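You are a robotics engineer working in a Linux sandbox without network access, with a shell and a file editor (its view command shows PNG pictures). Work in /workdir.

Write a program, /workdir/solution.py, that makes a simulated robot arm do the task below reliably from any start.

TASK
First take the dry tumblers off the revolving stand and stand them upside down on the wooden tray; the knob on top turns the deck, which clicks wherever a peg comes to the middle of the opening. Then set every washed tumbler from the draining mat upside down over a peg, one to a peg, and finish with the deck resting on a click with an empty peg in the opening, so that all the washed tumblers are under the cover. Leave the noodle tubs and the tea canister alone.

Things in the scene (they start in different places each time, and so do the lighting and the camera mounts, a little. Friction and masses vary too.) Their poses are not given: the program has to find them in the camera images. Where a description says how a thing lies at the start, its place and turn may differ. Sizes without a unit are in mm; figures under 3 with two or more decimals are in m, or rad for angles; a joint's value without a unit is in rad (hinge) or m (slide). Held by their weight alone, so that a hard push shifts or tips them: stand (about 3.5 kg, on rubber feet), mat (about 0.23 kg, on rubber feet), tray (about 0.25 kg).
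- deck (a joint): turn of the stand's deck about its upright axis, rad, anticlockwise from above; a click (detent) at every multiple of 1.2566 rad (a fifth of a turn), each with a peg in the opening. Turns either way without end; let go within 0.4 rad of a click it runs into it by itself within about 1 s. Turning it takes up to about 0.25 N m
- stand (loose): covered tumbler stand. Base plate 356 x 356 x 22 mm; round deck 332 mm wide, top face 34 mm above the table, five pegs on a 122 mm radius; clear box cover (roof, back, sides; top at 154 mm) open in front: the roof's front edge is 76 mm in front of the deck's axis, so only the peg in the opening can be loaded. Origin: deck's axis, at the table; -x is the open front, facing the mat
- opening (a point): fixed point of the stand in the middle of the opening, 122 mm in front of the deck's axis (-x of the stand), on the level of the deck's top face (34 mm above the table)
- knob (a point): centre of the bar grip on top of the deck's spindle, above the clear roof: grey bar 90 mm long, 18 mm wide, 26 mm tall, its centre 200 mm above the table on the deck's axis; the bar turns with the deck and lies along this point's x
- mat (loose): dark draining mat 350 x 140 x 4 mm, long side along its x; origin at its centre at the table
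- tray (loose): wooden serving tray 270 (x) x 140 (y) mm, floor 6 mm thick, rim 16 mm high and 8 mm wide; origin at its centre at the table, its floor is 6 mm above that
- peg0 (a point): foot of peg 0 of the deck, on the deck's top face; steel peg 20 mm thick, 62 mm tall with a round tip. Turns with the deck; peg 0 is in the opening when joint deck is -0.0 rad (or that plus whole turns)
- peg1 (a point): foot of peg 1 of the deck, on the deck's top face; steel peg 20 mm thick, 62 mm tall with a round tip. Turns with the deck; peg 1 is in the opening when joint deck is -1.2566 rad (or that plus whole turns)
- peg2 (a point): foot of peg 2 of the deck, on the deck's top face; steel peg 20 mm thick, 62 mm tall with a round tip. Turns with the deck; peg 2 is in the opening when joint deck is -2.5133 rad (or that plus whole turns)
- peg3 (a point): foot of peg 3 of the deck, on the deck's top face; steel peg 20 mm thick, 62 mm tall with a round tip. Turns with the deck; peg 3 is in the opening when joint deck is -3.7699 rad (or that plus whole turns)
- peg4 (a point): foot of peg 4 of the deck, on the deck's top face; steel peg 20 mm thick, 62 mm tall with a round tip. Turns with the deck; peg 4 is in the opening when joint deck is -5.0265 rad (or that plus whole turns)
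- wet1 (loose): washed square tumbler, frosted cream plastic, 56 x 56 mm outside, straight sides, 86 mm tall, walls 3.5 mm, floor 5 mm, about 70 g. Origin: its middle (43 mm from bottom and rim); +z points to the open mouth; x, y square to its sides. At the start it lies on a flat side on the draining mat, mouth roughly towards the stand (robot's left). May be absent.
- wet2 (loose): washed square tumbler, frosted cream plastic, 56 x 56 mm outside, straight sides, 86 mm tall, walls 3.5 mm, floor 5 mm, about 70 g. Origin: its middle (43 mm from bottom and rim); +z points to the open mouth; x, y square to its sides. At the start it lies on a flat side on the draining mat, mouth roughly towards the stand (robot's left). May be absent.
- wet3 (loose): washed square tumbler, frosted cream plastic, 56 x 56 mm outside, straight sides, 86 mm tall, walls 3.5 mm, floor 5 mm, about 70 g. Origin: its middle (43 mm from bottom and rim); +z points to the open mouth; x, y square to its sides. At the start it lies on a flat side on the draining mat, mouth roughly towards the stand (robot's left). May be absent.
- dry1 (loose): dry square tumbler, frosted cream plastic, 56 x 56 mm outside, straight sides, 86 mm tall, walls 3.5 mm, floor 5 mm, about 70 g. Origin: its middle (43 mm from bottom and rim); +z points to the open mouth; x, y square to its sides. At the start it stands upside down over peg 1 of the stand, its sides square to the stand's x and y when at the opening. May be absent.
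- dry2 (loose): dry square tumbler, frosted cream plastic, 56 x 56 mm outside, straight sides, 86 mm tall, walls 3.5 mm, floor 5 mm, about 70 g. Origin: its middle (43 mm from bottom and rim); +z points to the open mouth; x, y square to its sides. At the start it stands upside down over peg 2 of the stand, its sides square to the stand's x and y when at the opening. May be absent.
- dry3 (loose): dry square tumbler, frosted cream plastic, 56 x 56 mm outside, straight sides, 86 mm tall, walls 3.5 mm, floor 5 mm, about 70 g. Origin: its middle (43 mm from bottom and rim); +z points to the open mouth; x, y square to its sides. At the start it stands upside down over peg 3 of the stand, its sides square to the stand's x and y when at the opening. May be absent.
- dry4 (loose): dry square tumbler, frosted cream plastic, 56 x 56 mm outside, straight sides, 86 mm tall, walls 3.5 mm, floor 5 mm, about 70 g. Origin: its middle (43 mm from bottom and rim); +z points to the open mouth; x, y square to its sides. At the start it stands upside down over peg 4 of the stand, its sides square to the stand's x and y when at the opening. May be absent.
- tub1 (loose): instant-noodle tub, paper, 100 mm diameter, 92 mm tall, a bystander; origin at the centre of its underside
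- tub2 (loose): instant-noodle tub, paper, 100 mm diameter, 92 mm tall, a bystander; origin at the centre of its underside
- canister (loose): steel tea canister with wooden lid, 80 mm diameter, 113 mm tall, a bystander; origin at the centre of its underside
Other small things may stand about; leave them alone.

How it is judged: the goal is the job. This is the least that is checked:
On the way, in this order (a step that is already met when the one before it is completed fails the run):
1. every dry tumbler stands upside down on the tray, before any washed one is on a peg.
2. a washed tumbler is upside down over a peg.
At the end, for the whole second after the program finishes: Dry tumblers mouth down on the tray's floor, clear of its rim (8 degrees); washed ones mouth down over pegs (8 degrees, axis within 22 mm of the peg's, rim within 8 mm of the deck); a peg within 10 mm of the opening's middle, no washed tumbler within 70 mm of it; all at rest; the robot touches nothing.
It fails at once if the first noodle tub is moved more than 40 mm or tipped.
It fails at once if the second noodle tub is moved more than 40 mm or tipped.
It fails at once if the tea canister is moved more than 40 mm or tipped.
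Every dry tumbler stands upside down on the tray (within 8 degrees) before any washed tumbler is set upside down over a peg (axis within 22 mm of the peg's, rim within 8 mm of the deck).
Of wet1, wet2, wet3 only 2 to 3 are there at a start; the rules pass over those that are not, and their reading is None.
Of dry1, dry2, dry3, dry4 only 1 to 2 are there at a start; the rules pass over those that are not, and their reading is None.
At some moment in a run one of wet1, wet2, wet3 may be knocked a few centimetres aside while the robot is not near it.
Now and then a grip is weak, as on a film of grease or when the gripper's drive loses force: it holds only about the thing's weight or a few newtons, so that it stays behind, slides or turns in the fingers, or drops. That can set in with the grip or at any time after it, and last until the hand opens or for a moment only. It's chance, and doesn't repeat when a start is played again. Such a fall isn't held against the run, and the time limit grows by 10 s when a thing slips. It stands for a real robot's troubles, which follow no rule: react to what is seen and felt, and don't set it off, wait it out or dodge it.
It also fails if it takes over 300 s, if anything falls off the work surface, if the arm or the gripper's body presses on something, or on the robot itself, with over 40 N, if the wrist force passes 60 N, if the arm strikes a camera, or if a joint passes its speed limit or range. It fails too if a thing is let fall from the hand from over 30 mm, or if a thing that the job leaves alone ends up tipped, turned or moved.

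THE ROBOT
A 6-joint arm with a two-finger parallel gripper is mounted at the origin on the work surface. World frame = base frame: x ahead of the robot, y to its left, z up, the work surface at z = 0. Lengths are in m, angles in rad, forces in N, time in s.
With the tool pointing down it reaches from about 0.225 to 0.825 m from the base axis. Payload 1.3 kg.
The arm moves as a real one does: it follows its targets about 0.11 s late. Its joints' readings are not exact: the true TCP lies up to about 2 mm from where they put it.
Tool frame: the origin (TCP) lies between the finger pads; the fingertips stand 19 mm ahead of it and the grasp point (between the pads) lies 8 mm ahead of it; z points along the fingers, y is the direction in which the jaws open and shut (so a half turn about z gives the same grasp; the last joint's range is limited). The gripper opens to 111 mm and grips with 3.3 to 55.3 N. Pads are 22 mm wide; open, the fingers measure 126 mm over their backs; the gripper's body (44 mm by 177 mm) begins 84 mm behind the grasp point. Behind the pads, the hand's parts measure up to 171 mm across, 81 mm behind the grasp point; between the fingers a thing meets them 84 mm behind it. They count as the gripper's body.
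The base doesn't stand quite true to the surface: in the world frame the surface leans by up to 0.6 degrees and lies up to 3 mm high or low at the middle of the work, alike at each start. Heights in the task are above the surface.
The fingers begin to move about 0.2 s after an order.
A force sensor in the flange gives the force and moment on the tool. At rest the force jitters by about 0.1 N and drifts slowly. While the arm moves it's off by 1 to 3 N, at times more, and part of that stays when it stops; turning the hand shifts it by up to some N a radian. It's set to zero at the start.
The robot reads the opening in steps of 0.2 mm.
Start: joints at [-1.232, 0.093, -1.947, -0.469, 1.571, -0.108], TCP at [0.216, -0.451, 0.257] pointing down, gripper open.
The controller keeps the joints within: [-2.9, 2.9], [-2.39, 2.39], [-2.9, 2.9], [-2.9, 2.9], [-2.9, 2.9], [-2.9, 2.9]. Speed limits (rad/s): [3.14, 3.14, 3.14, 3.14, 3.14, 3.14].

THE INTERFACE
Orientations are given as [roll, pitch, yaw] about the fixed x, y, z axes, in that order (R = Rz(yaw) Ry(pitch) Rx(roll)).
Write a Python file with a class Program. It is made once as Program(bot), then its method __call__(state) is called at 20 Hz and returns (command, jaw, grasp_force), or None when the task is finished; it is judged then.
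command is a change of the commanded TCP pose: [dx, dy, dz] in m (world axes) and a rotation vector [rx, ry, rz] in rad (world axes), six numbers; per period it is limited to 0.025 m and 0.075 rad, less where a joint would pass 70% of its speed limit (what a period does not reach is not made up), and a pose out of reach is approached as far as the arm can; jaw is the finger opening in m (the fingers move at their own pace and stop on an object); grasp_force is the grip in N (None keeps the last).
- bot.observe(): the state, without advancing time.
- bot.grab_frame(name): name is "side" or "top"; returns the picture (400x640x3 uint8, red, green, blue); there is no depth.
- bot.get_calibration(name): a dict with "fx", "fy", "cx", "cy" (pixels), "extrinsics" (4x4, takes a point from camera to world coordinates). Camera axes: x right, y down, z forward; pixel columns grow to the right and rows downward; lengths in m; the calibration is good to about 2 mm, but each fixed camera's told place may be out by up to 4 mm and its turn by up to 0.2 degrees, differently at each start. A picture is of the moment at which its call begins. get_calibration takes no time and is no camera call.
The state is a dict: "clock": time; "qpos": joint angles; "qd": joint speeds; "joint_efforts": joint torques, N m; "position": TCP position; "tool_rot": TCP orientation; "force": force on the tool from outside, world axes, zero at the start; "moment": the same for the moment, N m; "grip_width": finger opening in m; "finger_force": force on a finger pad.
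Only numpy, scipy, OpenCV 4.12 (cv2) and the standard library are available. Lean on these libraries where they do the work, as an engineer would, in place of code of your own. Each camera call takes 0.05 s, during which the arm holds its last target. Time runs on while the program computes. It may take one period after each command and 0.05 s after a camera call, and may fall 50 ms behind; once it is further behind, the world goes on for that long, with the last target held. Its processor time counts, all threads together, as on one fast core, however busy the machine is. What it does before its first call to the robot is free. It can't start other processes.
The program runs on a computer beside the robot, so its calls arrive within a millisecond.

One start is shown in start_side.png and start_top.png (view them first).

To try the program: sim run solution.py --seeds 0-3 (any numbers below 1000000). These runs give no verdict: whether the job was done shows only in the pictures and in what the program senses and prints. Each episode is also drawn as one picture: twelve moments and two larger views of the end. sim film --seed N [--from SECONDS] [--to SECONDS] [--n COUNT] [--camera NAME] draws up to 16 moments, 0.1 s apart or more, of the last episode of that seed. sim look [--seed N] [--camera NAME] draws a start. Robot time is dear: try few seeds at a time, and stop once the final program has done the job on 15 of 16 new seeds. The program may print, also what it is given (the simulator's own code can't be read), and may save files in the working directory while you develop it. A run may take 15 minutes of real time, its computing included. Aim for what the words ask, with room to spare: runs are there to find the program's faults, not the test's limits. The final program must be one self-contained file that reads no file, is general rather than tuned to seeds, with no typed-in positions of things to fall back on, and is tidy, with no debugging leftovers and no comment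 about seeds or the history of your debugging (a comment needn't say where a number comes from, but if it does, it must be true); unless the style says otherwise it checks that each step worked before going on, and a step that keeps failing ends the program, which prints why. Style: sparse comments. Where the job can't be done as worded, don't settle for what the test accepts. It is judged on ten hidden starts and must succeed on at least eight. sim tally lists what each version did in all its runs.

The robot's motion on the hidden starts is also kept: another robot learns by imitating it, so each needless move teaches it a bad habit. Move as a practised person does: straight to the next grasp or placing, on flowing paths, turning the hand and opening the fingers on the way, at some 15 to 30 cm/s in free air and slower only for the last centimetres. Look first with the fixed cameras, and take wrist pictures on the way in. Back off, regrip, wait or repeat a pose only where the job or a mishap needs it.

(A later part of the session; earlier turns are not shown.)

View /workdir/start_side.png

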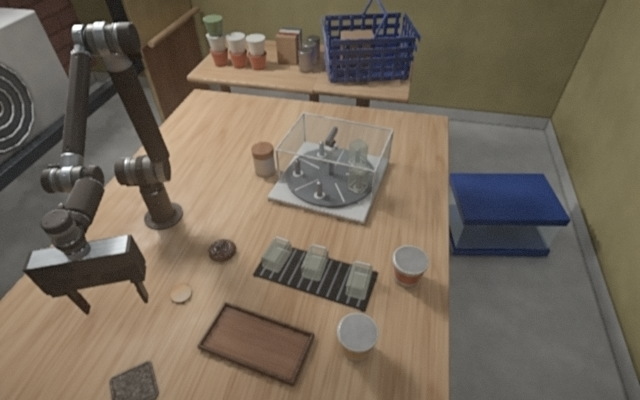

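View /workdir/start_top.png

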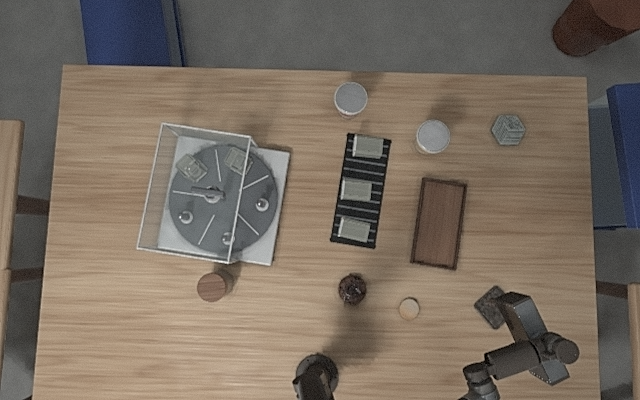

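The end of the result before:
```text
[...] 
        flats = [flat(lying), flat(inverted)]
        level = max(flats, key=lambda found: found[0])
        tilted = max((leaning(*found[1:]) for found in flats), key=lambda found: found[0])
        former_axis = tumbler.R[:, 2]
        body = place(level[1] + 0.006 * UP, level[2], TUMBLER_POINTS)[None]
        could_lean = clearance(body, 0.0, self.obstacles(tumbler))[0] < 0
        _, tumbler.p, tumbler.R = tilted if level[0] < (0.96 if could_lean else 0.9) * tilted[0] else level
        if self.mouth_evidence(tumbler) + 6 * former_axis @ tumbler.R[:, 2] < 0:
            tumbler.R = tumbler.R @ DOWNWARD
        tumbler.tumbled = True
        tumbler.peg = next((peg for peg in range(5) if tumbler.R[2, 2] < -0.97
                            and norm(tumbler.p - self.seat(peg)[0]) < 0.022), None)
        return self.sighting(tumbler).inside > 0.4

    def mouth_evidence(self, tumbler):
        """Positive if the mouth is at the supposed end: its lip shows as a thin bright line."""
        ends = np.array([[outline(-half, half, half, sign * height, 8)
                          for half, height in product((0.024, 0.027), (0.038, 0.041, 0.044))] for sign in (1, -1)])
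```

```bash
cd /workdir; sed -n 700,1060p solution.py
```

```bash
cd /workdir; sed -n 1060,1400p solution.py; cat devtail.py rp.py
```

View /workdir/pics/film_52_203.png

```text
                          for half, height in product((0.024, 0.027), (0.038, 0.041, 0.044))] for sign in (1, -1)])
        points, total = place(tumbler.p, tumbler.R, ends.reshape(-1, 3)), 0.0
        for camera in self.cameras:
            grey = cv2.GaussianBlur(camera.image.mean(axis=2), (0, 0), 0.6)
            lines = cv2.morphologyEx(grey, cv2.MORPH_TOPHAT, np.ones((4, 4))) * (1 - camera.hidden)
            mouth, bottom = camera.sample(lines, points).reshape(2, 6, -1).max(axis=1).mean(axis=1)
            total += mouth - bottom
        # A lip that faces down shows only dimly through the walls.
        return total - 15 * tumbler.R[2, 2]

    def read_deck(self):
        """Corrects the deck's angle from its lines, which repeat at every click."""
        ridges = {camera: camera.ridges() * (1 - camera.hidden) for camera in self.cameras}
        angles = np.linspace(-CLICK / 2, CLICK / 2, 72, endpoint=False)
        points = place(self.stand, rot("z", self.stand_yaw + angles), self.spokes())
        off_click = angles[sum(camera.sample(ridges[camera], points).sum(axis=1) for camera in self.cameras).argmax()]
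        self.turn_deck(wrap((off_click if abs(off_click) > 0.06 else 0.0) - self.deck, CLICK))

    def find_deck(self):
        """The deck's angle after a failed turn; the tumblers and the knob tell the clicks apart."""
        self.read_deck()
        fits = []
        for step in range(5):
            loaded = sum(self.sighting(t).inside for t in self.tumblers if t.peg is not None)
            fits.append(loaded + 4 * self.bar_contrast(self.deck) + 0.05 * (step == 0))
            self.turn_deck(CLICK)
        self.turn_deck(np.argmax(fits) * CLICK)


# ---------------------------------------------------------------- planning
# A grip is (angle, x, z): the tumbler's turn about the jaw axis, and its middle in the hand's frame.

QUARTERS = rot("z", np.arange(4) * np.pi / 2)
MAX_TILT = np.radians(63)
FREE_SPEED, TURN_SPEED, JOINT_SPEED, ACCELERATION = 0.29, 1.4, 1.7, 0.8
TOUCH_SPEED, TOUCH_ZONE, TOUCH_BEYOND = 0.025, 0.006, 0.020
CURVE = BSpline.design_matrix(np.linspace(0, 1, 70), [0, 0, 0, 0, 1 / 3, 2 / 3, 1, 1, 1, 1], 3).toarray()


def grip_offset(R, grip):
    return grip[..., 1:2] * R[..., 0] + grip[..., 2:] * R[..., 2]


def held_pose(p, R, grip):
    return p + grip_offset(R, grip), R @ rot("y", grip[..., 0])


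def holding_pose(p, R, grip):
    hand = R @ rot("y", -grip[..., 0])
    return p - grip_offset(hand, grip), hand


def tilt(R):
    return np.arccos(np.clip(-R[..., 2, 2], -1, 1))


def travel_cost(q, other):
    return np.abs(q - other) @ [1.0, 0.5, 0.5, 0.3, 0.5, 0.5]


def crowding(gap):
    return np.where(gap > 0.0, 400 * np.maximum(0.012 - gap, 0), np.inf)


@dataclass
class Stance:
    """A hand pose, with the straight way in to it, the finger opening and the grip it stands for."""
    p: np.ndarray
    R: np.ndarray
    way: np.ndarray
    jaw: float
    grip: np.ndarray | None = None
    cost: float = 0.0


@dataclass
class Path:
    """Hand poses, one per period; the part between left and entering is the curve through free air."""
    P: np.ndarray
    R: np.ndarray
    left: int
    entering: int


def stance_gap(P, R, way, jaw, solids):
    gaps = []
    for share in (0.0, 0.5, 1.0):
        raised = P + share * way
        gaps.append(clearance(*arm_spheres(raised, R, joints(raised, R), jaw), solids))
    return np.min(gaps, axis=0)


def usable(P, R):
    return (tilt(R) < MAX_TILT) & in_range(joints(P, R)) & in_range(joints(P + 0.07 * UP, R))


def placing_costs(grips, targets, solids):
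    """Hand poses and costs for each grip and each target pose, turned about its axis by quarters."""
    P = np.repeat([p for p, _ in targets], 4, axis=0)
    R = np.concatenate([R @ QUARTERS for _, R in targets])
    P, R = holding_pose(P[None], R[None], grips[:, None])
    shape, P, R = P.shape[:2], P.reshape(-1, 3), R.reshape(-1, 3, 3)
    cost, good = np.full(len(P), np.inf), usable(P, R) & (np.abs(R[:, 2, 1]) < 0.1)
    if good.any():
        cost[good] = crowding(stance_gap(P[good], R[good], 0.07 * UP, 0.076, solids)) + 2 * tilt(R[good])**2
    return P.reshape(*shape, 3), R.reshape(*shape, 3, 3), joints(P, R).reshape(*shape, 6), cost.reshape(shape)


def plan_placing(grip, targets, solids, q_now):
    P, R, q, cost = (a[0] for a in placing_costs(grip[None], targets, solids))
    cost = cost + travel_cost(q, q_now)
    best = cost.argmin()
    return Stance(P[best], R[best], 0.03 * UP, 0.076, grip, cost[best]) if np.isfinite(cost[best]) else None


def plan_grasp(tumbler, targets, solids, q_now):
    """The cheapest grasp from which the tumbler can go straight to one of the targets."""
    # The pads go on the centre of mass, or nearer the bottom or the hand's side where room is short.
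    spots = [(0.004, 0.0), (0.022, 0.0), (0.004, 0.016)]
    quarter, angle, depth, rise = np.array([(quarter, angle, *spot) for quarter, angle, spot in
                                            product(range(4), np.radians(np.arange(-180, 180, 7.5)), spots)]).T
    sin, cos = np.sin(angle), np.cos(angle)
    grips = np.c_[angle, depth * sin - rise * np.sign(sin) * cos, depth * cos + rise * np.abs(sin)]
    P, R = holding_pose(tumbler.p, tumbler.R @ QUARTERS[quarter.astype(int)], grips)
    good = usable(P, R) & (np.abs(R[:, 2, 1]) < 0.72)
    if not good.any():
        return None
    grips, P, R = grips[good], P[good], R[good]
    q = joints(P, R)
    _, _, q_placing, onward = placing_costs(grips, targets, solids)
    onward = (onward + travel_cost(q_placing, q[:, None])).min(axis=1)
    good = np.isfinite(onward)
    if not good.any():
        return None
    cost = (onward + travel_cost(q, q_now) + 2 * tilt(R)**2 + 70 * norm(grips[:, 1:]))[good]
    grips, P, R = grips[good], P[good], R[good]
    way = (tumbler.p[2] + half_height(tumbler.R) + 0.028 - P[:, 2:]) * UP
    best = None
    for jaw in (0.088, 0.074, 0.066):
        gap = np.minimum(stance_gap(P, R, way, jaw, solids) + 0.002, jaw / 2 - TUMBLER_HALF[0])
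        total = np.where(gap > 0.004, cost + crowding(gap), np.inf)
        i = total.argmin()
        if np.isfinite(total[i]) and (best is None or total[i] < best.cost):
            best = Stance(P[i], R[i], way[i], jaw, grips[i], total[i])
        if best and gap[i] > 0.012:
            break
    return best


def timed(P, R, speed, left=0, entering=0):
    """Resamples a path at the control rate, within the limits of speed and acceleration."""
    turns = Rotation.from_matrix(R)
    steps = np.c_[np.diff(P, axis=0), 0.15 * (turns[1:] * turns[:-1].inv()).as_rotvec()]
    length = np.maximum(norm(steps), 1e-9)
    least = np.max([norm(steps[:, :3]) / np.broadcast_to(speed, len(P))[1:], norm(steps[:, 3:]) / 0.15 / TURN_SPEED,
                    np.abs(np.diff(joints(P, R), axis=0)).max(axis=1) / JOINT_SPEED], axis=0)
    limit = length / np.maximum(least, 1e-9)
    bend = norm(np.diff(steps / length[:, None], axis=0)) * 2 / (length[1:] + length[:-1])
    v = np.min([limit[1:], limit[:-1], np.sqrt(1.2 * ACCELERATION / np.maximum(bend, 1e-6))], axis=0)
    v = np.r_[0, gaussian_filter1d(minimum_filter1d(v, 3), 1.0), 0]
    for i in range(1, len(v)):
        v[i] = min(v[i], np.sqrt(v[i - 1]**2 + 2 * ACCELERATION * length[i - 1]))
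    for i in range(len(v) - 2, -1, -1):
        v[i] = min(v[i], np.sqrt(v[i + 1]**2 + 2 * ACCELERATION * length[i]))
    t = np.r_[0, np.cumsum(2 * length / (v[1:] + v[:-1]))]
    clock = np.linspace(0, t[-1], int(t[-1] / PERIOD) + 2)[1:]
    return Path(np.column_stack([np.interp(clock, t, axis) for axis in P.T]), Slerp(t, turns)(clock).as_matrix(),
                *np.searchsorted(clock, t[[left, entering]]))


def line(a, b):
    return np.linspace(a, b, int(norm(b - a) / 0.002) + 2)


def plan_path(p, R, way_out, goal, solids, jaw, grip=None):
    """Straight out, an arc that clears everything while the hand turns, and straight in."""
    a, b = p + way_out, goal.p + goal.way
    swing = Rotation.align_vectors(goal.R[:, 2], R[:, 2])[0]
    twist = Rotation.from_matrix((swing.as_matrix() @ R).T @ goal.R).as_rotvec()[2]
    roll = np.diff(joints(np.array([p, goal.p]), np.array([R, goal.R]))[:, 5])[0]
    twist = roll + wrap(twist - roll)
    handle = min(0.03, 0.002 + 0.25 * norm((b - a)[:2]))
    best, best_gap = None, -0.015
    lifts, turning_spans = (0.0, 0.03, 0.06, 0.10, 0.15, 0.22), ((0.0, 0.92), (0.0, 0.7), (0.3, 0.95))
    for righting, lift, (begin, end) in product((0.0, 0.5), lifts, turning_spans):
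        rise_a, rise_b = (point + (handle + 0.25 * lift) * UP for point in (a, b))
        middle = [rise_a + share * (rise_b - rise_a) + lift * UP for share in (0.25, 0.75)]
        P = CURVE @ np.array([a, rise_a, *middle, rise_b, b])
        run = np.r_[0, np.cumsum(norm(np.diff(P, axis=0)))]
        share = run / run[-1]
        rate = np.clip(np.minimum(share - begin, end - share) / 0.2, 0, 1)[1:] * np.diff(share)
        done = np.r_[0, np.cumsum(rate)] / rate.sum()
        turned = Rotation.from_rotvec(np.outer(done, swing.as_rotvec())).as_matrix() @ R @ rot("z", done * twist)
        upright = np.cross(turned[:, :, 2], -UP) * righting * np.sin(np.pi * done)[:, None]
        turned = Rotation.from_rotvec(upright).as_matrix() @ turned
        q = joints(P, turned)
        if not in_range(q[1:]).all() or np.abs(np.diff(q[:, 5])).max() > 2:
            continue
        some = np.s_[::3]
        centres, radii = arm_spheres(P[some], turned[some], q[some], jaw)
        if grip is not None:
            centres = np.concatenate([centres, place(*held_pose(P[some], turned[some], grip), TUMBLER_POINTS)], axis=1)
            radii = np.r_[radii, np.full(len(TUMBLER_POINTS), 0.002)]
        gap = clearance(centres, radii, solids)
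        wanted = np.minimum(np.minimum(gap[0] + 0.1 * run[some], gap[-1] + 0.1 * (run[-1] - run[some])), 0.028)
        spare = (gap - wanted).min()
        if spare > best_gap and gap.min() > min(gap[0], gap[-1], 0.006) - 0.003:
            best, best_gap = (P, turned), spare
        if spare > -0.003:
            break
    if best is None:
        return None
    out = line(p, a)[:-1] if norm(way_out) > 0 else np.zeros((0, 3))
    beyond = TOUCH_BEYOND if grip is not None else 0.0
    into = line(b, goal.p - beyond * UP)[1:]
    P = np.vstack([out, best[0], into])
    turned = np.concatenate([np.tile(R, (len(out), 1, 1)), best[1], np.tile(goal.R, (len(into), 1, 1))])
    speed = np.full(len(P), FREE_SPEED)
    above = into[:, 2] - goal.p[2]
    speed[-len(into):] = (np.clip(TOUCH_SPEED + 3.5 * (above - TOUCH_ZONE), TOUCH_SPEED, 0.13) if grip is not None
                          else np.minimum(0.06 + 2.5 * above, 0.16))
    return timed(P, turned, speed, len(out), len(P) - len(into) - 1)


# ---------------------------------------------------------------- the job

class Program:
    TUMBLER_FORCE, CENTRING_FORCE, KNOB_FORCE = 20.0, 12.0, 35.0
    LOOKOUT = np.array([0.29, 0.0, 0.26])
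    TIME_LIMIT, TRIES = 285.0, 5

    def __init__(self, bot):
        self.bot = bot
        self.state = bot.observe()
        p, R = forward(START_JOINTS)
        self.p, self.R = hand_pose({"position": p, "tool_rot": Rotation.from_matrix(R).as_euler("xyz")})
        self.jaw, self.force = self.state["grip_width"], self.TUMBLER_FORCE
        self.forces = deque(maxlen=8)
        self.unloaded = []
        self.way_out = np.zeros(3)
        self.scene = self.held = self.grip = self.lost = self.picked_from = None
        self.deck_in_doubt = self.stand_felt = False
        self.setbacks = Counter()
        self.steps = self.run()

    def __call__(self, state):
        self.state = state
        self.forces.append(state["force"])
        return next(self.steps, None)

    def run(self):
        try:
            self.scene = Scene(self.bot)
            while self.state["clock"] < self.TIME_LIMIT:
                try:
                    if (yield from self.next_step()):
                        print("Done: dry tumblers on the tray, washed ones under the cover.")
                        return
                except Mishap as mishap:
                    self.note(str(mishap))
                    yield from self.recover()
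            raise GiveUp("out of time")
        except GiveUp as reason:
            print(f"Stopped: {reason}.")

    def note(self, setback):
        print(f"{self.state['clock']:.1f} s: {setback}")
        self.setbacks[setback] += 1
        if self.setbacks[setback] > self.TRIES:
            raise GiveUp(f"{setback}, again and again")

    def next_step(self):
        """Does the next thing that the scene calls for; True once the job is seen to be done."""
        scene = self.scene
        front = scene.front_peg()
        dry = [t for t in scene.tumblers if not t.washed and not scene.on_tray(t)]
        loose = [t for t in dry or [t for t in scene.tumblers if t.washed] if t.peg is None]
        in_the_way = [t for t in loose if scene.plate().covers(t.p, 0.02)]
        off_click = not scene.on_click()
        if self.held:
            yield from self.set_down()
        elif in_the_way or (dry and loose):
            yield from self.pick_up(in_the_way or loose)
        elif dry and (off_click or scene.occupant(front) not in dry):
            yield from self.turn_to([t.peg for t in dry])
        elif dry:
            yield from self.pick_up([scene.occupant(front)])
        elif off_click or scene.occupant(front):
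            yield from self.turn_to([peg for peg in range(5) if not scene.occupant(peg)])
        elif loose:
            yield from self.pick_up(loose)
        else:
            yield from self.finish()
            return True
        return False

    # -- moving

    def command(self, p, R):
        turn = Rotation.from_matrix(R @ self.R.T).as_rotvec()
        shift = p - self.p - GRASP_AHEAD * (R[:, 2] - self.R[:, 2])
        self.p, self.R = p, R
        return np.r_[SURFACE_ROT @ shift, SURFACE_ROT @ turn], self.jaw, self.force

    def wait(self, seconds, until=lambda: False):
        for _ in range(round(seconds / PERIOD)):
            if until():
                return
            yield self.command(self.p, self.R)

    def joints_now(self):
        return joints(self.p[None], self.R[None])[0]

    def jolt(self):
        """The change of force over the last moments, which the sensor's slow drift does not reach."""
        forces = np.array(self.forces)
        return forces[-1] - np.median(forces[:5], axis=0)

    def sensor_bias(self):
        """The part of the force reading that turns with the hand, from readings in free air."""
        A = np.vstack([np.c_[R, np.eye(3)] for R, _ in self.unloaded])
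        readings = np.concatenate([force for _, force in self.unloaded])
        return np.linalg.solve(A.T @ A + 0.1 * np.eye(6), A.T @ readings)[:3]

    def ease_off(self):
        """Takes the target back to where the arm is, so that it stops pressing."""
        p, _ = hand_pose(self.state)
        yield self.command(self.p + np.clip(p - self.p, -0.014, 0.014), self.R)

    def path_to(self, goal, without=None):
        jaw = 2 * TUMBLER_HALF[0] if self.held else max(self.jaw, goal.jaw)
        for way_out in (self.way_out, self.way_out + 0.09 * UP):
            if path := plan_path(self.p, self.R, way_out, goal, self.scene.obstacles(without), jaw, self.grip):
                return path
        raise GiveUp("there is no free way for the arm")

    def follow(self, path, goal, recheck=None, lead=0):
        """Runs a path; True unless recheck, which gets pictures taken on the way in, calls it off."""
        check_at = max(path.entering - lead, 3)
        self.forces.clear()
        for i, (p, R) in enumerate(zip(path.P, path.R)):
            if i == path.left and not self.held:
                self.jaw = goal.jaw
            if recheck and i == check_at - 3:
                self.scene.side.shoot()
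            if recheck and i == check_at:
                self.scene.top.shoot()
                if not recheck():
                    return False
            yield self.command(p, R)
            self.way_out = path.P[np.clip(i, path.left, path.entering)] - p
            if self.held:
                self.held.p, self.held.R = held_pose(p, R, self.grip)
            if path.left < i < path.entering:
                self.unloaded.append((hand_pose(self.state)[1], self.state["force"]))
            if self.hand_is_empty():
                self.lose_hold()
                raise Mishap("the tumbler has left the fingers")
            if self.held and i > path.entering + 2 and self.jolt()[2] > 3.5:
                yield from self.ease_off()
                return True
```

```text
                return True
            if norm(self.jolt()) > 12:
                yield from self.ease_off()
                raise Mishap("the hand bumped into something")
        return True

    def hand_is_empty(self):
        return self.held and self.state["grip_width"] < 0.045

    def lose_hold(self):
        self.lost, self.held, self.grip, self.jaw = self.held, None, None, 0.088

    def open_fingers(self, jaw, way_out):
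        self.jaw, self.way_out = jaw, way_out
        yield self.command(self.p, self.R)

    def fingers_clear(self):
        return self.wait(1.5, until=lambda: self.state["grip_width"] > self.jaw - 0.012)

    def gripping(self):
        return self.state["finger_force"] > 0.5 * self.force or self.state["grip_width"] < 0.01

    def firm_grip(self):
        """Waits for the closing fingers, and takes hold again if they feel weak."""
        yield from self.wait(0.7, until=self.gripping)
        if not self.gripping():
            self.note("the grip feels weak")
            self.jaw = self.state["grip_width"] + 0.02
            yield from self.fingers_clear()
            self.jaw = 0.0
            yield from self.wait(0.9, until=self.gripping)

    # -- the knob

    def choose_turn(self, knob, pegs):
        """The angle to the handiest of these pegs, and the hand's orientations along that turn."""
        scene, options = self.scene, []
        for peg, flip in product(pegs, (0, np.pi)):
            angle = wrap(-peg * CLICK - scene.deck)
            sweep = inverted(scene.stand_yaw + scene.deck + flip + np.linspace(0, angle, 40))
            q = joints(np.tile(knob, (40, 1)), sweep)
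            if in_range(q).all() and np.abs(np.diff(q[:, 5])).max() < 1:
                options.append((10 * abs(angle) + travel_cost(q[0], self.joints_now()) + 0.3 * abs(q[-1, 5]),
                                angle, sweep))
        if not options:
            raise GiveUp("the knob is out of reach")
        return min(options, key=lambda option: option[0])[1:]

    def turn_to(self, pegs):
        """Turns one of these pegs into the opening."""
        scene = self.scene
        knob = scene.knob().p + 0.003 * UP
        angle, sweep = self.choose_turn(knob, pegs)
        goal = Stance(knob, sweep[0], 0.035 * UP, 0.054)
        path = self.path_to(goal)
        yield from self.fingers_clear()
        self.deck_in_doubt = True
        yield from self.follow(path, goal)

        self.jaw, self.force = 0.0, self.CENTRING_FORCE
        yield self.command(self.p, self.R)
        scene.look()
        bias = self.sensor_bias()
        zero = np.median(list(self.forces)[-4:], axis=0) - self.R @ bias

        def push():
            return (self.state["force"] - hand_pose(self.state)[1] @ bias - zero) * [1, 1, 0]

        def give_way(R):
            """Turns to R while yielding sideways, so that the hand finds the knob's true axis."""
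            load = push()
            return self.command(self.p + 4.5e-5 * load * (1 - 1 / max(norm(load), 1)), R)

        if scene.astray([t for t in scene.tumblers if t.peg is not None]):
            yield from self.open_fingers(goal.jaw, goal.way)
            raise Mishap("a tumbler is not on its peg")
        for _ in range(40):
            if self.state["finger_force"] > 1 and self.state["grip_width"] < 0.020 and norm(push()) < 7:
                break
            yield give_way(self.R)
        if not 0.014 < self.state["grip_width"] < 0.026:
            yield from self.open_fingers(goal.jaw, goal.way)
            raise Mishap("the fingers missed the knob")

        self.force, felt = self.KNOB_FORCE, []
        for R in timed(np.tile(knob, (40, 1)), sweep, FREE_SPEED).R:
            yield give_way(R)
            felt.append(hand_pose(self.state))
            if self.state["grip_width"] > 0.027 or norm(push()) > 30:
                scene.turn_deck(Rotation.from_matrix(felt[-1][1] @ sweep[0].T).as_rotvec()[2])
                yield from self.open_fingers(0.1, goal.way)
                raise Mishap("the knob did not follow the hand")
        yield from self.open_fingers(goal.jaw, goal.way)
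        scene.turn_deck(angle)
        self.deck_in_doubt = False
        self.centre_stand(felt)
        scene.look()
        self.check_scene()

    def centre_stand(self, felt):
        """The bar's centre line passes through the axis at every angle of the turn."""
        across = np.array([R[:2, 1] for _, R in felt])
        misses = np.array([(p - self.scene.stand)[:2] @ R[:2, 1] for p, R in felt])
        offset = np.r_[np.linalg.solve(across.T @ across + 0.5 * np.eye(2), across.T @ misses), 0]
        self.scene.shift(offset / 2 if self.stand_felt else offset)
        self.stand_felt = True

    # -- the tumblers

    def targets(self, tumbler):
        """Poses in which this tumbler's part of the job is done."""
        scene = self.scene
        if tumbler.washed:
            return [scene.seat(scene.front_peg())]
        R = scene.tray.R @ DOWNWARD
        for places in ((-0.06, 0.06), (-0.08, -0.03, 0.0, 0.03, 0.08)):
            spots = [scene.tray.p * [1, 1, 0] + scene.tray.R @ [x, 0, TRAY_FLOOR + TUMBLER_HALF[2]] for x in places]
            spots = [p for p in spots if all(other.distance(p) > 0.055 for other in scene.others(tumbler))]
            if spots:
                return [(p, R) for p in spots]
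        raise GiveUp("there is no room on the tray")

    def resting_places(self, tumbler, near):
        """Free, level places to put a tumbler down, from which a new grasp takes it to its target."""
        scene = self.scene
        solids = scene.obstacles(tumbler)
        tall = [s for s in solids if s is not scene.mat]
        spots = scene.grid[::6, ::6].reshape(-1, 3)
        spots = spots[(np.abs(norm(spots) - 0.52) < 0.16) & (spots[:, 0] > 0.33)]
        for p in spots[np.argsort(norm(spots - near))]:
            for R in (lying(np.arctan2(p[1], p[0]) + np.pi / 2), inverted(scene.stand_yaw)):
                footprint = place(p, R, TUMBLER_POINTS * 1.15)
                floor = scene.floor(footprint)
                room = min(s.distance(footprint + half_height(R) * UP).min() for s in tall)
                if np.ptp(floor) > 0.005 or room < 0.025:
                    continue
                resting = replace(tumbler, p=p + (floor.max() + half_height(R)) * UP, R=R)
                if plan_grasp(resting, self.targets(tumbler), solids, self.joints_now()):
                    yield [(resting.p, resting.R)]

    def choose_grasp(self, tumblers):
        """A grasp that leads straight to a target or, failing that, to a place for a second grasp."""
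        scene, q = self.scene, self.joints_now()
        plans = [(plan_grasp(t, self.targets(t), scene.obstacles(t), q), t) for t in tumblers]
        plans = [plan for plan in plans if plan[0]]
        if plans:
            return min(plans, key=lambda plan: plan[0].cost)
        for tumbler in tumblers:
            for resting in islice(self.resting_places(tumbler, tumbler.p), 16):
                if grasp := plan_grasp(tumbler, resting, scene.obstacles(tumbler), q):
                    return grasp, tumbler
        return None, None

    def pull_clear(self, tumblers):
        """Takes a lying tumbler by its ends and draws it away from whatever leaves no room for the fingers."""
        scene, q = self.scene, self.joints_now()
        neighbours = [t for t in scene.tumblers if t.peg is None and t not in tumblers
                      and any(norm(t.p - stuck.p) < 0.09 for stuck in tumblers)]
        for tumbler, distance, sign in product(tumblers + neighbours, (0.04, 0.06, 0.09), (-1, 1)):
            solids, axis = scene.obstacles(tumbler), tumbler.R[:, 2]
            if abs(axis[2]) > 0.3:
                continue
            hands = inverted(np.arctan2(axis[1], axis[0]) + np.array([0.5, -0.5]) * np.pi)
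            pull = sign * distance * hands[0, :, 0]
            moved = replace(tumbler, p=tumbler.p + pull)
            pinch = np.tile(tumbler.p + 0.022 * UP, (2, 1))
            cost = (travel_cost(joints(pinch, hands), q) + crowding(stance_gap(pinch, hands, 0.04 * UP, 0.108, solids))
                    + crowding(stance_gap(pinch + pull, hands, 0.04 * UP, 0.108, solids)))
            cost[~usable(pinch, hands)] = np.inf
            body = place(moved.p + 0.01 * UP, moved.R, TUMBLER_POINTS)[None]
            if (np.isfinite(cost.min()) and clearance(body, 0.0, solids)[0] > 0.004
                    and plan_grasp(moved, [(moved.p, moved.R)], solids, q)):
                break
        else:
            raise GiveUp("a tumbler lies where the fingers cannot get at it")
        goal = Stance(pinch[0], hands[cost.argmin()], 0.035 * UP, 0.108)
        path = self.path_to(goal)
        yield from self.fingers_clear()
        yield from self.follow(path, goal)
        self.jaw, self.force = 0.0, self.TUMBLER_FORCE
        yield from self.firm_grip()
        if self.state["grip_width"] > 0.078:
            share = np.linspace(0, 1, 30)[:, None]
            P = goal.p + share * pull + 0.008 * np.sin(np.pi * share) * UP
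            for p in timed(P, np.tile(self.R, (len(P), 1, 1)), 0.1).P:
                yield self.command(p, self.R)
            tumbler.p = moved.p
        yield from self.open_fingers(goal.jaw, goal.way)
        raise Mishap("a tumbler was too close to something for the fingers")

    def pick_up(self, tumblers):
        scene = self.scene
        grasp, tumbler = self.choose_grasp(tumblers)
        if not grasp:
            yield from self.pull_clear(tumblers)
        around = [t for t in scene.tumblers if t.peg is None and norm(t.p - tumbler.p) < 0.16]
        aimed_at = replace(tumbler)

        def still_there():
            if scene.astray(around) or tumbler.washed and not scene.dry_ones_stand():
                raise Mishap("a tumbler is no longer where it was")
            room = stance_gap(grasp.p[None], grasp.R[None], grasp.way, grasp.jaw, scene.others(tumbler))[0]
            return norm(tumbler.p - aimed_at.p) < 0.009 and tumbler.R[:, 2] @ aimed_at.R[:, 2] > 0.98 and room > 0

        path = self.path_to(grasp)
        yield from self.fingers_clear()
        if not (yield from self.follow(path, grasp, still_there if tumbler.peg is None else None, lead=7)):
            self.note("a tumbler has moved since the hand set out")
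            return
        self.jaw, self.force = 0.0, self.TUMBLER_FORCE
        self.held, self.grip, self.picked_from = tumbler, grasp.grip, replace(tumbler)
        tumbler.peg = None
        over_peg = DECK_TOP + PEG_HEIGHT + 0.016 - tumbler.p[2] + half_height(tumbler.R)
        self.way_out = (max(over_peg, 0.02) if scene.plate().covers(tumbler.p) else 0.02) * UP
        yield self.command(self.p, self.R)
        yield from self.set_down(closing=grasp)

    def choose_placing(self):
        scene, tumbler, q = self.scene, self.held, self.joints_now()
        its_turn = not tumbler.washed or all(t.washed or scene.on_tray(t) for t in scene.tumblers)
        for targets in chain([self.targets(tumbler)] * its_turn, islice(self.resting_places(tumbler, self.p), 30)):
            if placing := plan_placing(self.grip, targets, scene.obstacles(tumbler), q):
                if scene.plate().covers(placing.p):
                    placing.way = (PEG_HEIGHT + 0.014) * UP
                return placing
        raise GiveUp("there is nowhere to put the tumbler")

    def set_down(self, closing=None):
        """Carries the held tumbler to its target; the way there is planned while the fingers close."""
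        scene, tumbler = self.scene, self.held
        placing = self.choose_placing()
        path = self.path_to(placing, without=tumbler)
        if closing:
            yield from self.firm_grip()
            if not 0.050 < self.state["grip_width"] < 0.062:
                self.lose_hold()
                yield from self.open_fingers(max(closing.jaw, self.state["grip_width"] + 0.014), closing.way)
                raise Mishap("the fingers did not close on the tumbler's sides")

        def grip_unchanged():
            self.grip = scene.seen_grip(tumbler, self.grip)
            if tumbler.washed and scene.plate().covers(placing.p) and not scene.dry_ones_stand():
                raise Mishap("a dry tumbler is not standing on the tray")
            return self.grip is placing.grip

        if not (yield from self.follow(path, placing, grip_unchanged)):
            raise Mishap("the tumbler has shifted in the fingers")
        p, R = held_pose(self.p, self.R, self.grip)
        short = self.p[2] - placing.p[2]
        if short > (0.022 if tumbler.washed else 0.04):
            if tumbler.tumbled and abs(short - PEG_HEIGHT) < 0.012:
                self.grip, tumbler.tumbled = self.grip + [np.pi, 0, 0], False
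            raise Mishap("the tumbler met something on its way down")
        tumbler.p, tumbler.R = p - short * UP, R
        tumbler.peg = scene.front_peg() if scene.plate().covers(p) else None
        self.held = self.grip = None
        yield from self.open_fingers(placing.jaw, (tumbler.p[2] + half_height(R) + 0.024 - self.p[2]) * UP)

    # -- checking and recovering

    def check_scene(self):
        if self.scene.astray(self.scene.tumblers):
            raise Mishap("a tumbler is not where it should be")

    def back_out(self):
        if not self.held:
            yield from self.fingers_clear()
        if norm(self.way_out) > 0.003:
            P = line(self.p, self.p + self.way_out)
            for p in timed(P, np.tile(self.R, (len(P), 1, 1)), 0.15).P:
                yield self.command(p, self.R)
        self.way_out = np.zeros(3)

    def recover(self):
        """Frees the hand and brings the picture of the scene up to date."""
        scene = self.scene
        yield from self.back_out()
        yield from self.wait(1.0 if self.deck_in_doubt else 0.3)
        if self.hand_is_empty():
            self.lose_hold()
        lost, self.lost = self.lost, None
        scene.look()
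        if self.deck_in_doubt:
            scene.find_deck()
            self.deck_in_doubt = False
        if self.held:
            self.grip = scene.seen_grip(self.held, self.grip)
            if scene.astray([t for t in scene.tumblers if not t.washed and t is not self.held]):
                yield from self.survey()
            return
        if lost:
            front, last_held = scene.front_peg(), replace(lost)
            for guess in (self.picked_from, Tumbler(lost.washed, *scene.seat(front), front)):
                lost.p, lost.R, lost.peg = guess.p, guess.R, guess.peg
                seen = scene.sighting(lost)
                if seen.fits() and seen.in_view > 0.3:
                    break
            else:
                lost.p, lost.R, lost.peg = last_held.p, last_held.R, None
                yield from self.survey(lost)
        if scene.astray(scene.tumblers):
            yield from self.survey()

    def survey(self, lost=None):
        """Draws the arm back out of the cameras' way and searches for whatever is not in its place."""
        scene = self.scene
        lookout = Stance(self.LOOKOUT, inverted(0.0), 0.005 * UP, 0.088)
        if lost:
            scene.tumblers.remove(lost)
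        try:
            yield from self.follow(self.path_to(lookout, without=self.held), lookout)
        except Mishap as mishap:
            raise GiveUp(f"{mishap} while drawing back") from None
        self.way_out = np.zeros(3)
        yield from self.wait(0.2)
        scene.look(frames=2)
        scene.read_deck()
        missing = scene.astray([t for t in scene.tumblers if t is not self.held])
        scene.tumblers = [t for t in scene.tumblers if t not in missing]
        for tumbler in missing + ([lost] if lost else []):
            if not scene.locate(tumbler):
                raise GiveUp("a tumbler cannot be found")
            scene.tumblers.append(tumbler)

    def finish(self):
        yield from self.back_out()
        scene = self.scene
        scene.look()
        scene.read_deck()
        if not scene.on_click():
            raise Mishap("the deck is not on its click")
        self.check_scene()
        if not all(t.washed or scene.on_tray(t) for t in scene.tumblers):
            raise Mishap("a dry tumbler is not clear of the tray's rim")

# ---- development logging
import pickle as _pk, os as _os, time as _tm
np.set_printoptions(precision=3,suppress=True,linewidth=200)
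_L={'log':[],'shots':[],'ev':[]}
def _wrap(cls,name,after):
    f=getattr(cls,name)
    def g(self,*a,**k):
        t=_tm.process_time(); r=f(self,*a,**k); after(self,a,r,_tm.process_time()-t); return r
    setattr(cls,name,g)
def _pr(*a): print('  %.1f'%_L['prog'].state['clock'],*a)
def _shot(c,a,r,t):
    P=_L['prog']; sc=P.scene
    _L['shots'].append(dict(name=c.name,img=c.image.round().astype(np.uint8),st=_L.pop('pre'),p=c.p.copy(),grip=P.grip,tum=[(t.washed,t.p,t.R,t.peg,t is P.held) for t in sc.tumblers] if sc else None,deck=sc.deck if sc else 0,stand=sc.stand if sc else None))
_sh=Camera.shoot
def _sh2(c,*a,**k):
    _L['pre']=c.bot.observe(); _sh(c,*a,**k)
Camera.shoot=_sh2
_wrap(Camera,'shoot',_shot)
_V=int(_os.environ.get('V',VERBOSE))
_wrap(Scene,'seen_grip',lambda s,a,r,t:_pr('grip',round(a[1][0],2),'CHANGED' if r is not a[1] else '',r-a[1],'%.0fms'%(t*1e3)))
_wrap(Program,'sensor_bias',lambda s,a,r,t:_V and _pr('bias',r))
_wrap(Scene,'locate',lambda s,a,r,t:_pr('locate',r,a[0].p,a[0].R[:,2],a[0].peg,np.array(list(vars(s.sighting(a[0])).values())),'mouth %.0f'%s.mouth_evidence(a[0]),'%.0fms'%(t*1e3)))
_wrap(Scene,'shift',lambda s,a,r,t:_pr('shift',a[0]*1e3))
if _V:
    _wrap(Scene,'track',lambda s,a,r,t:_pr('track',r,a[0].washed,a[0].peg,a[0].p,np.array(list(vars(s.sighting(a[0])).values())),'%.0fms'%(t*1e3)))
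    _wrap(Program,'choose_grasp',lambda s,a,r,t:r[0] and _pr('grasp',r[0].p,np.degrees(r[0].grip[0]).round(),r[0].jaw,round(r[0].cost,1),'%.0fms'%(t*1e3)))
    _wrap(Program,'path_to',lambda s,a,r,t:_pr('path',a[0].p,len(r.P)/20,'zmax %.3f'%r.P[:,2].max(),'%.0fms'%(t*1e3)))
_P=Program
class Program(_P):
    def __init__(s,bot):
        _L['prog']=s; _L['cal']={n:bot.get_calibration(n) for n in('top','side')}; super().__init__(bot)
    def choose_placing(s):
        s._pl=super().choose_placing(); return s._pl
    def open_fingers(s,jaw,way):
        if s.force==s.TUMBLER_FORCE and hasattr(s,'_pl'): _pr('release short %.1f'%((s.p[2]-s._pl.p[2])*1e3))
        return super().open_fingers(jaw,way)
    def __call__(s,st):
        try: r=super().__call__(st)
        except Exception:
            import traceback; print(traceback.format_exc()); r=None
        _L['log'].append((st,s.p,s.R,s.jaw))
        if r is not None and 'SABOTAGE' in globals(): r=SABOTAGE(s,r)
        if r is None:
            f='/workdir/data/r_%d.pkl'%_os.getpid(); _pk.dump({k:v for k,v in _L.items() if k!='prog'},open(f,'wb')); print(f)
        return r
import sys,pickle
from common import z,save
from solution import *
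import solution as S
np.set_printoptions(precision=3,suppress=True,linewidth=200)
class Bot:
    def __init__(s,L): s.L=L;s.cur={x['name']:x for x in L['shots'][:2]};s.st=L['shots'][0]['st']
    def get_calibration(s,n): return s.L['cal'][n]
    def observe(s): return s.st
    def grab_frame(s,n): return s.cur[n]['img']
class Replay:
    def __init__(s,seed):
        s.L=pickle.load(open(f'/workdir/data/run{seed}.pkl','rb'));s.bot=Bot(s.L);s.sc=Scene(s.bot);s.shots=s.L['shots']
    def at(s,i):
        sc=s.sc; x=s.shots[i+1]; sc.shift(x['stand']-sc.stand); sc.deck=x['deck']
        for x in s.shots[i:i+2]:
            s.bot.cur[x['name']]=x;s.bot.st=x['st'];c=getattr(sc,x['name']);c.p=x['p'];c.shoot()
        sc.tumblers=[Tumbler(*t[:4]) for t in x['tum']];s.held=next((t for t,u in zip(sc.tumblers,x['tum']) if u[4]),None);s.grip=x['grip'];s.t=x['st']['clock']
    def crop(s,c,p,boxes,others=(),h=30,k=4):
        u=c.project(p).astype(int);u=np.clip(u,h,[640-h,400-h]);win=np.s_[u[1]-h:u[1]+h,u[0]-h:u[0]+h];l,w=c.evidence(win,others)
        out=[]
        for im in (c.image[win],np.dstack([l*w,l*w,l*w+.35*(1-w)]).astype(np.float32)*255):
            im=np.ascontiguousarray(z(im,k).clip(0,255).astype(np.uint8));out.append(im)
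        for (P,R),col in zip(boxes,[(255,0,0),(0,255,0)]):
            v=((c.project(place(P,R,CORNERS*TUMBLER_HALF))-u+h+.5)*k).astype(int).tolist()
            for a,b in EDGES: cv2.line(out[1],v[a],v[b],col,2 if a&b&1 else 1)
        return np.hstack(out)
if __name__=='__main__':
    rows=[]
    for seed in sys.argv[1:]:
        r=Replay(seed)
        for i in range(2,len(r.shots)-1,2):
            if r.shots[i]['grip'] is None: continue
            r.at(i);g=r.sc.seen_grip(r.held,r.grip);d=r.sc.dbg;print(seed,r.t,r.grip,d,g is r.grip)
            rows.append(np.hstack([r.crop(c,c.hand[0],[held_pose(*c.hand,r.grip),held_pose(*c.hand,r.grip+d[0])],r.sc.others(r.held)) for c in r.sc.cameras]))
    if len(rows)%2: rows.append(rows[0]*0)
    save('z1.png',np.vstack([np.hstack(rows[i:i+2]) for i in range(0,min(len(rows),16),2)]))
```

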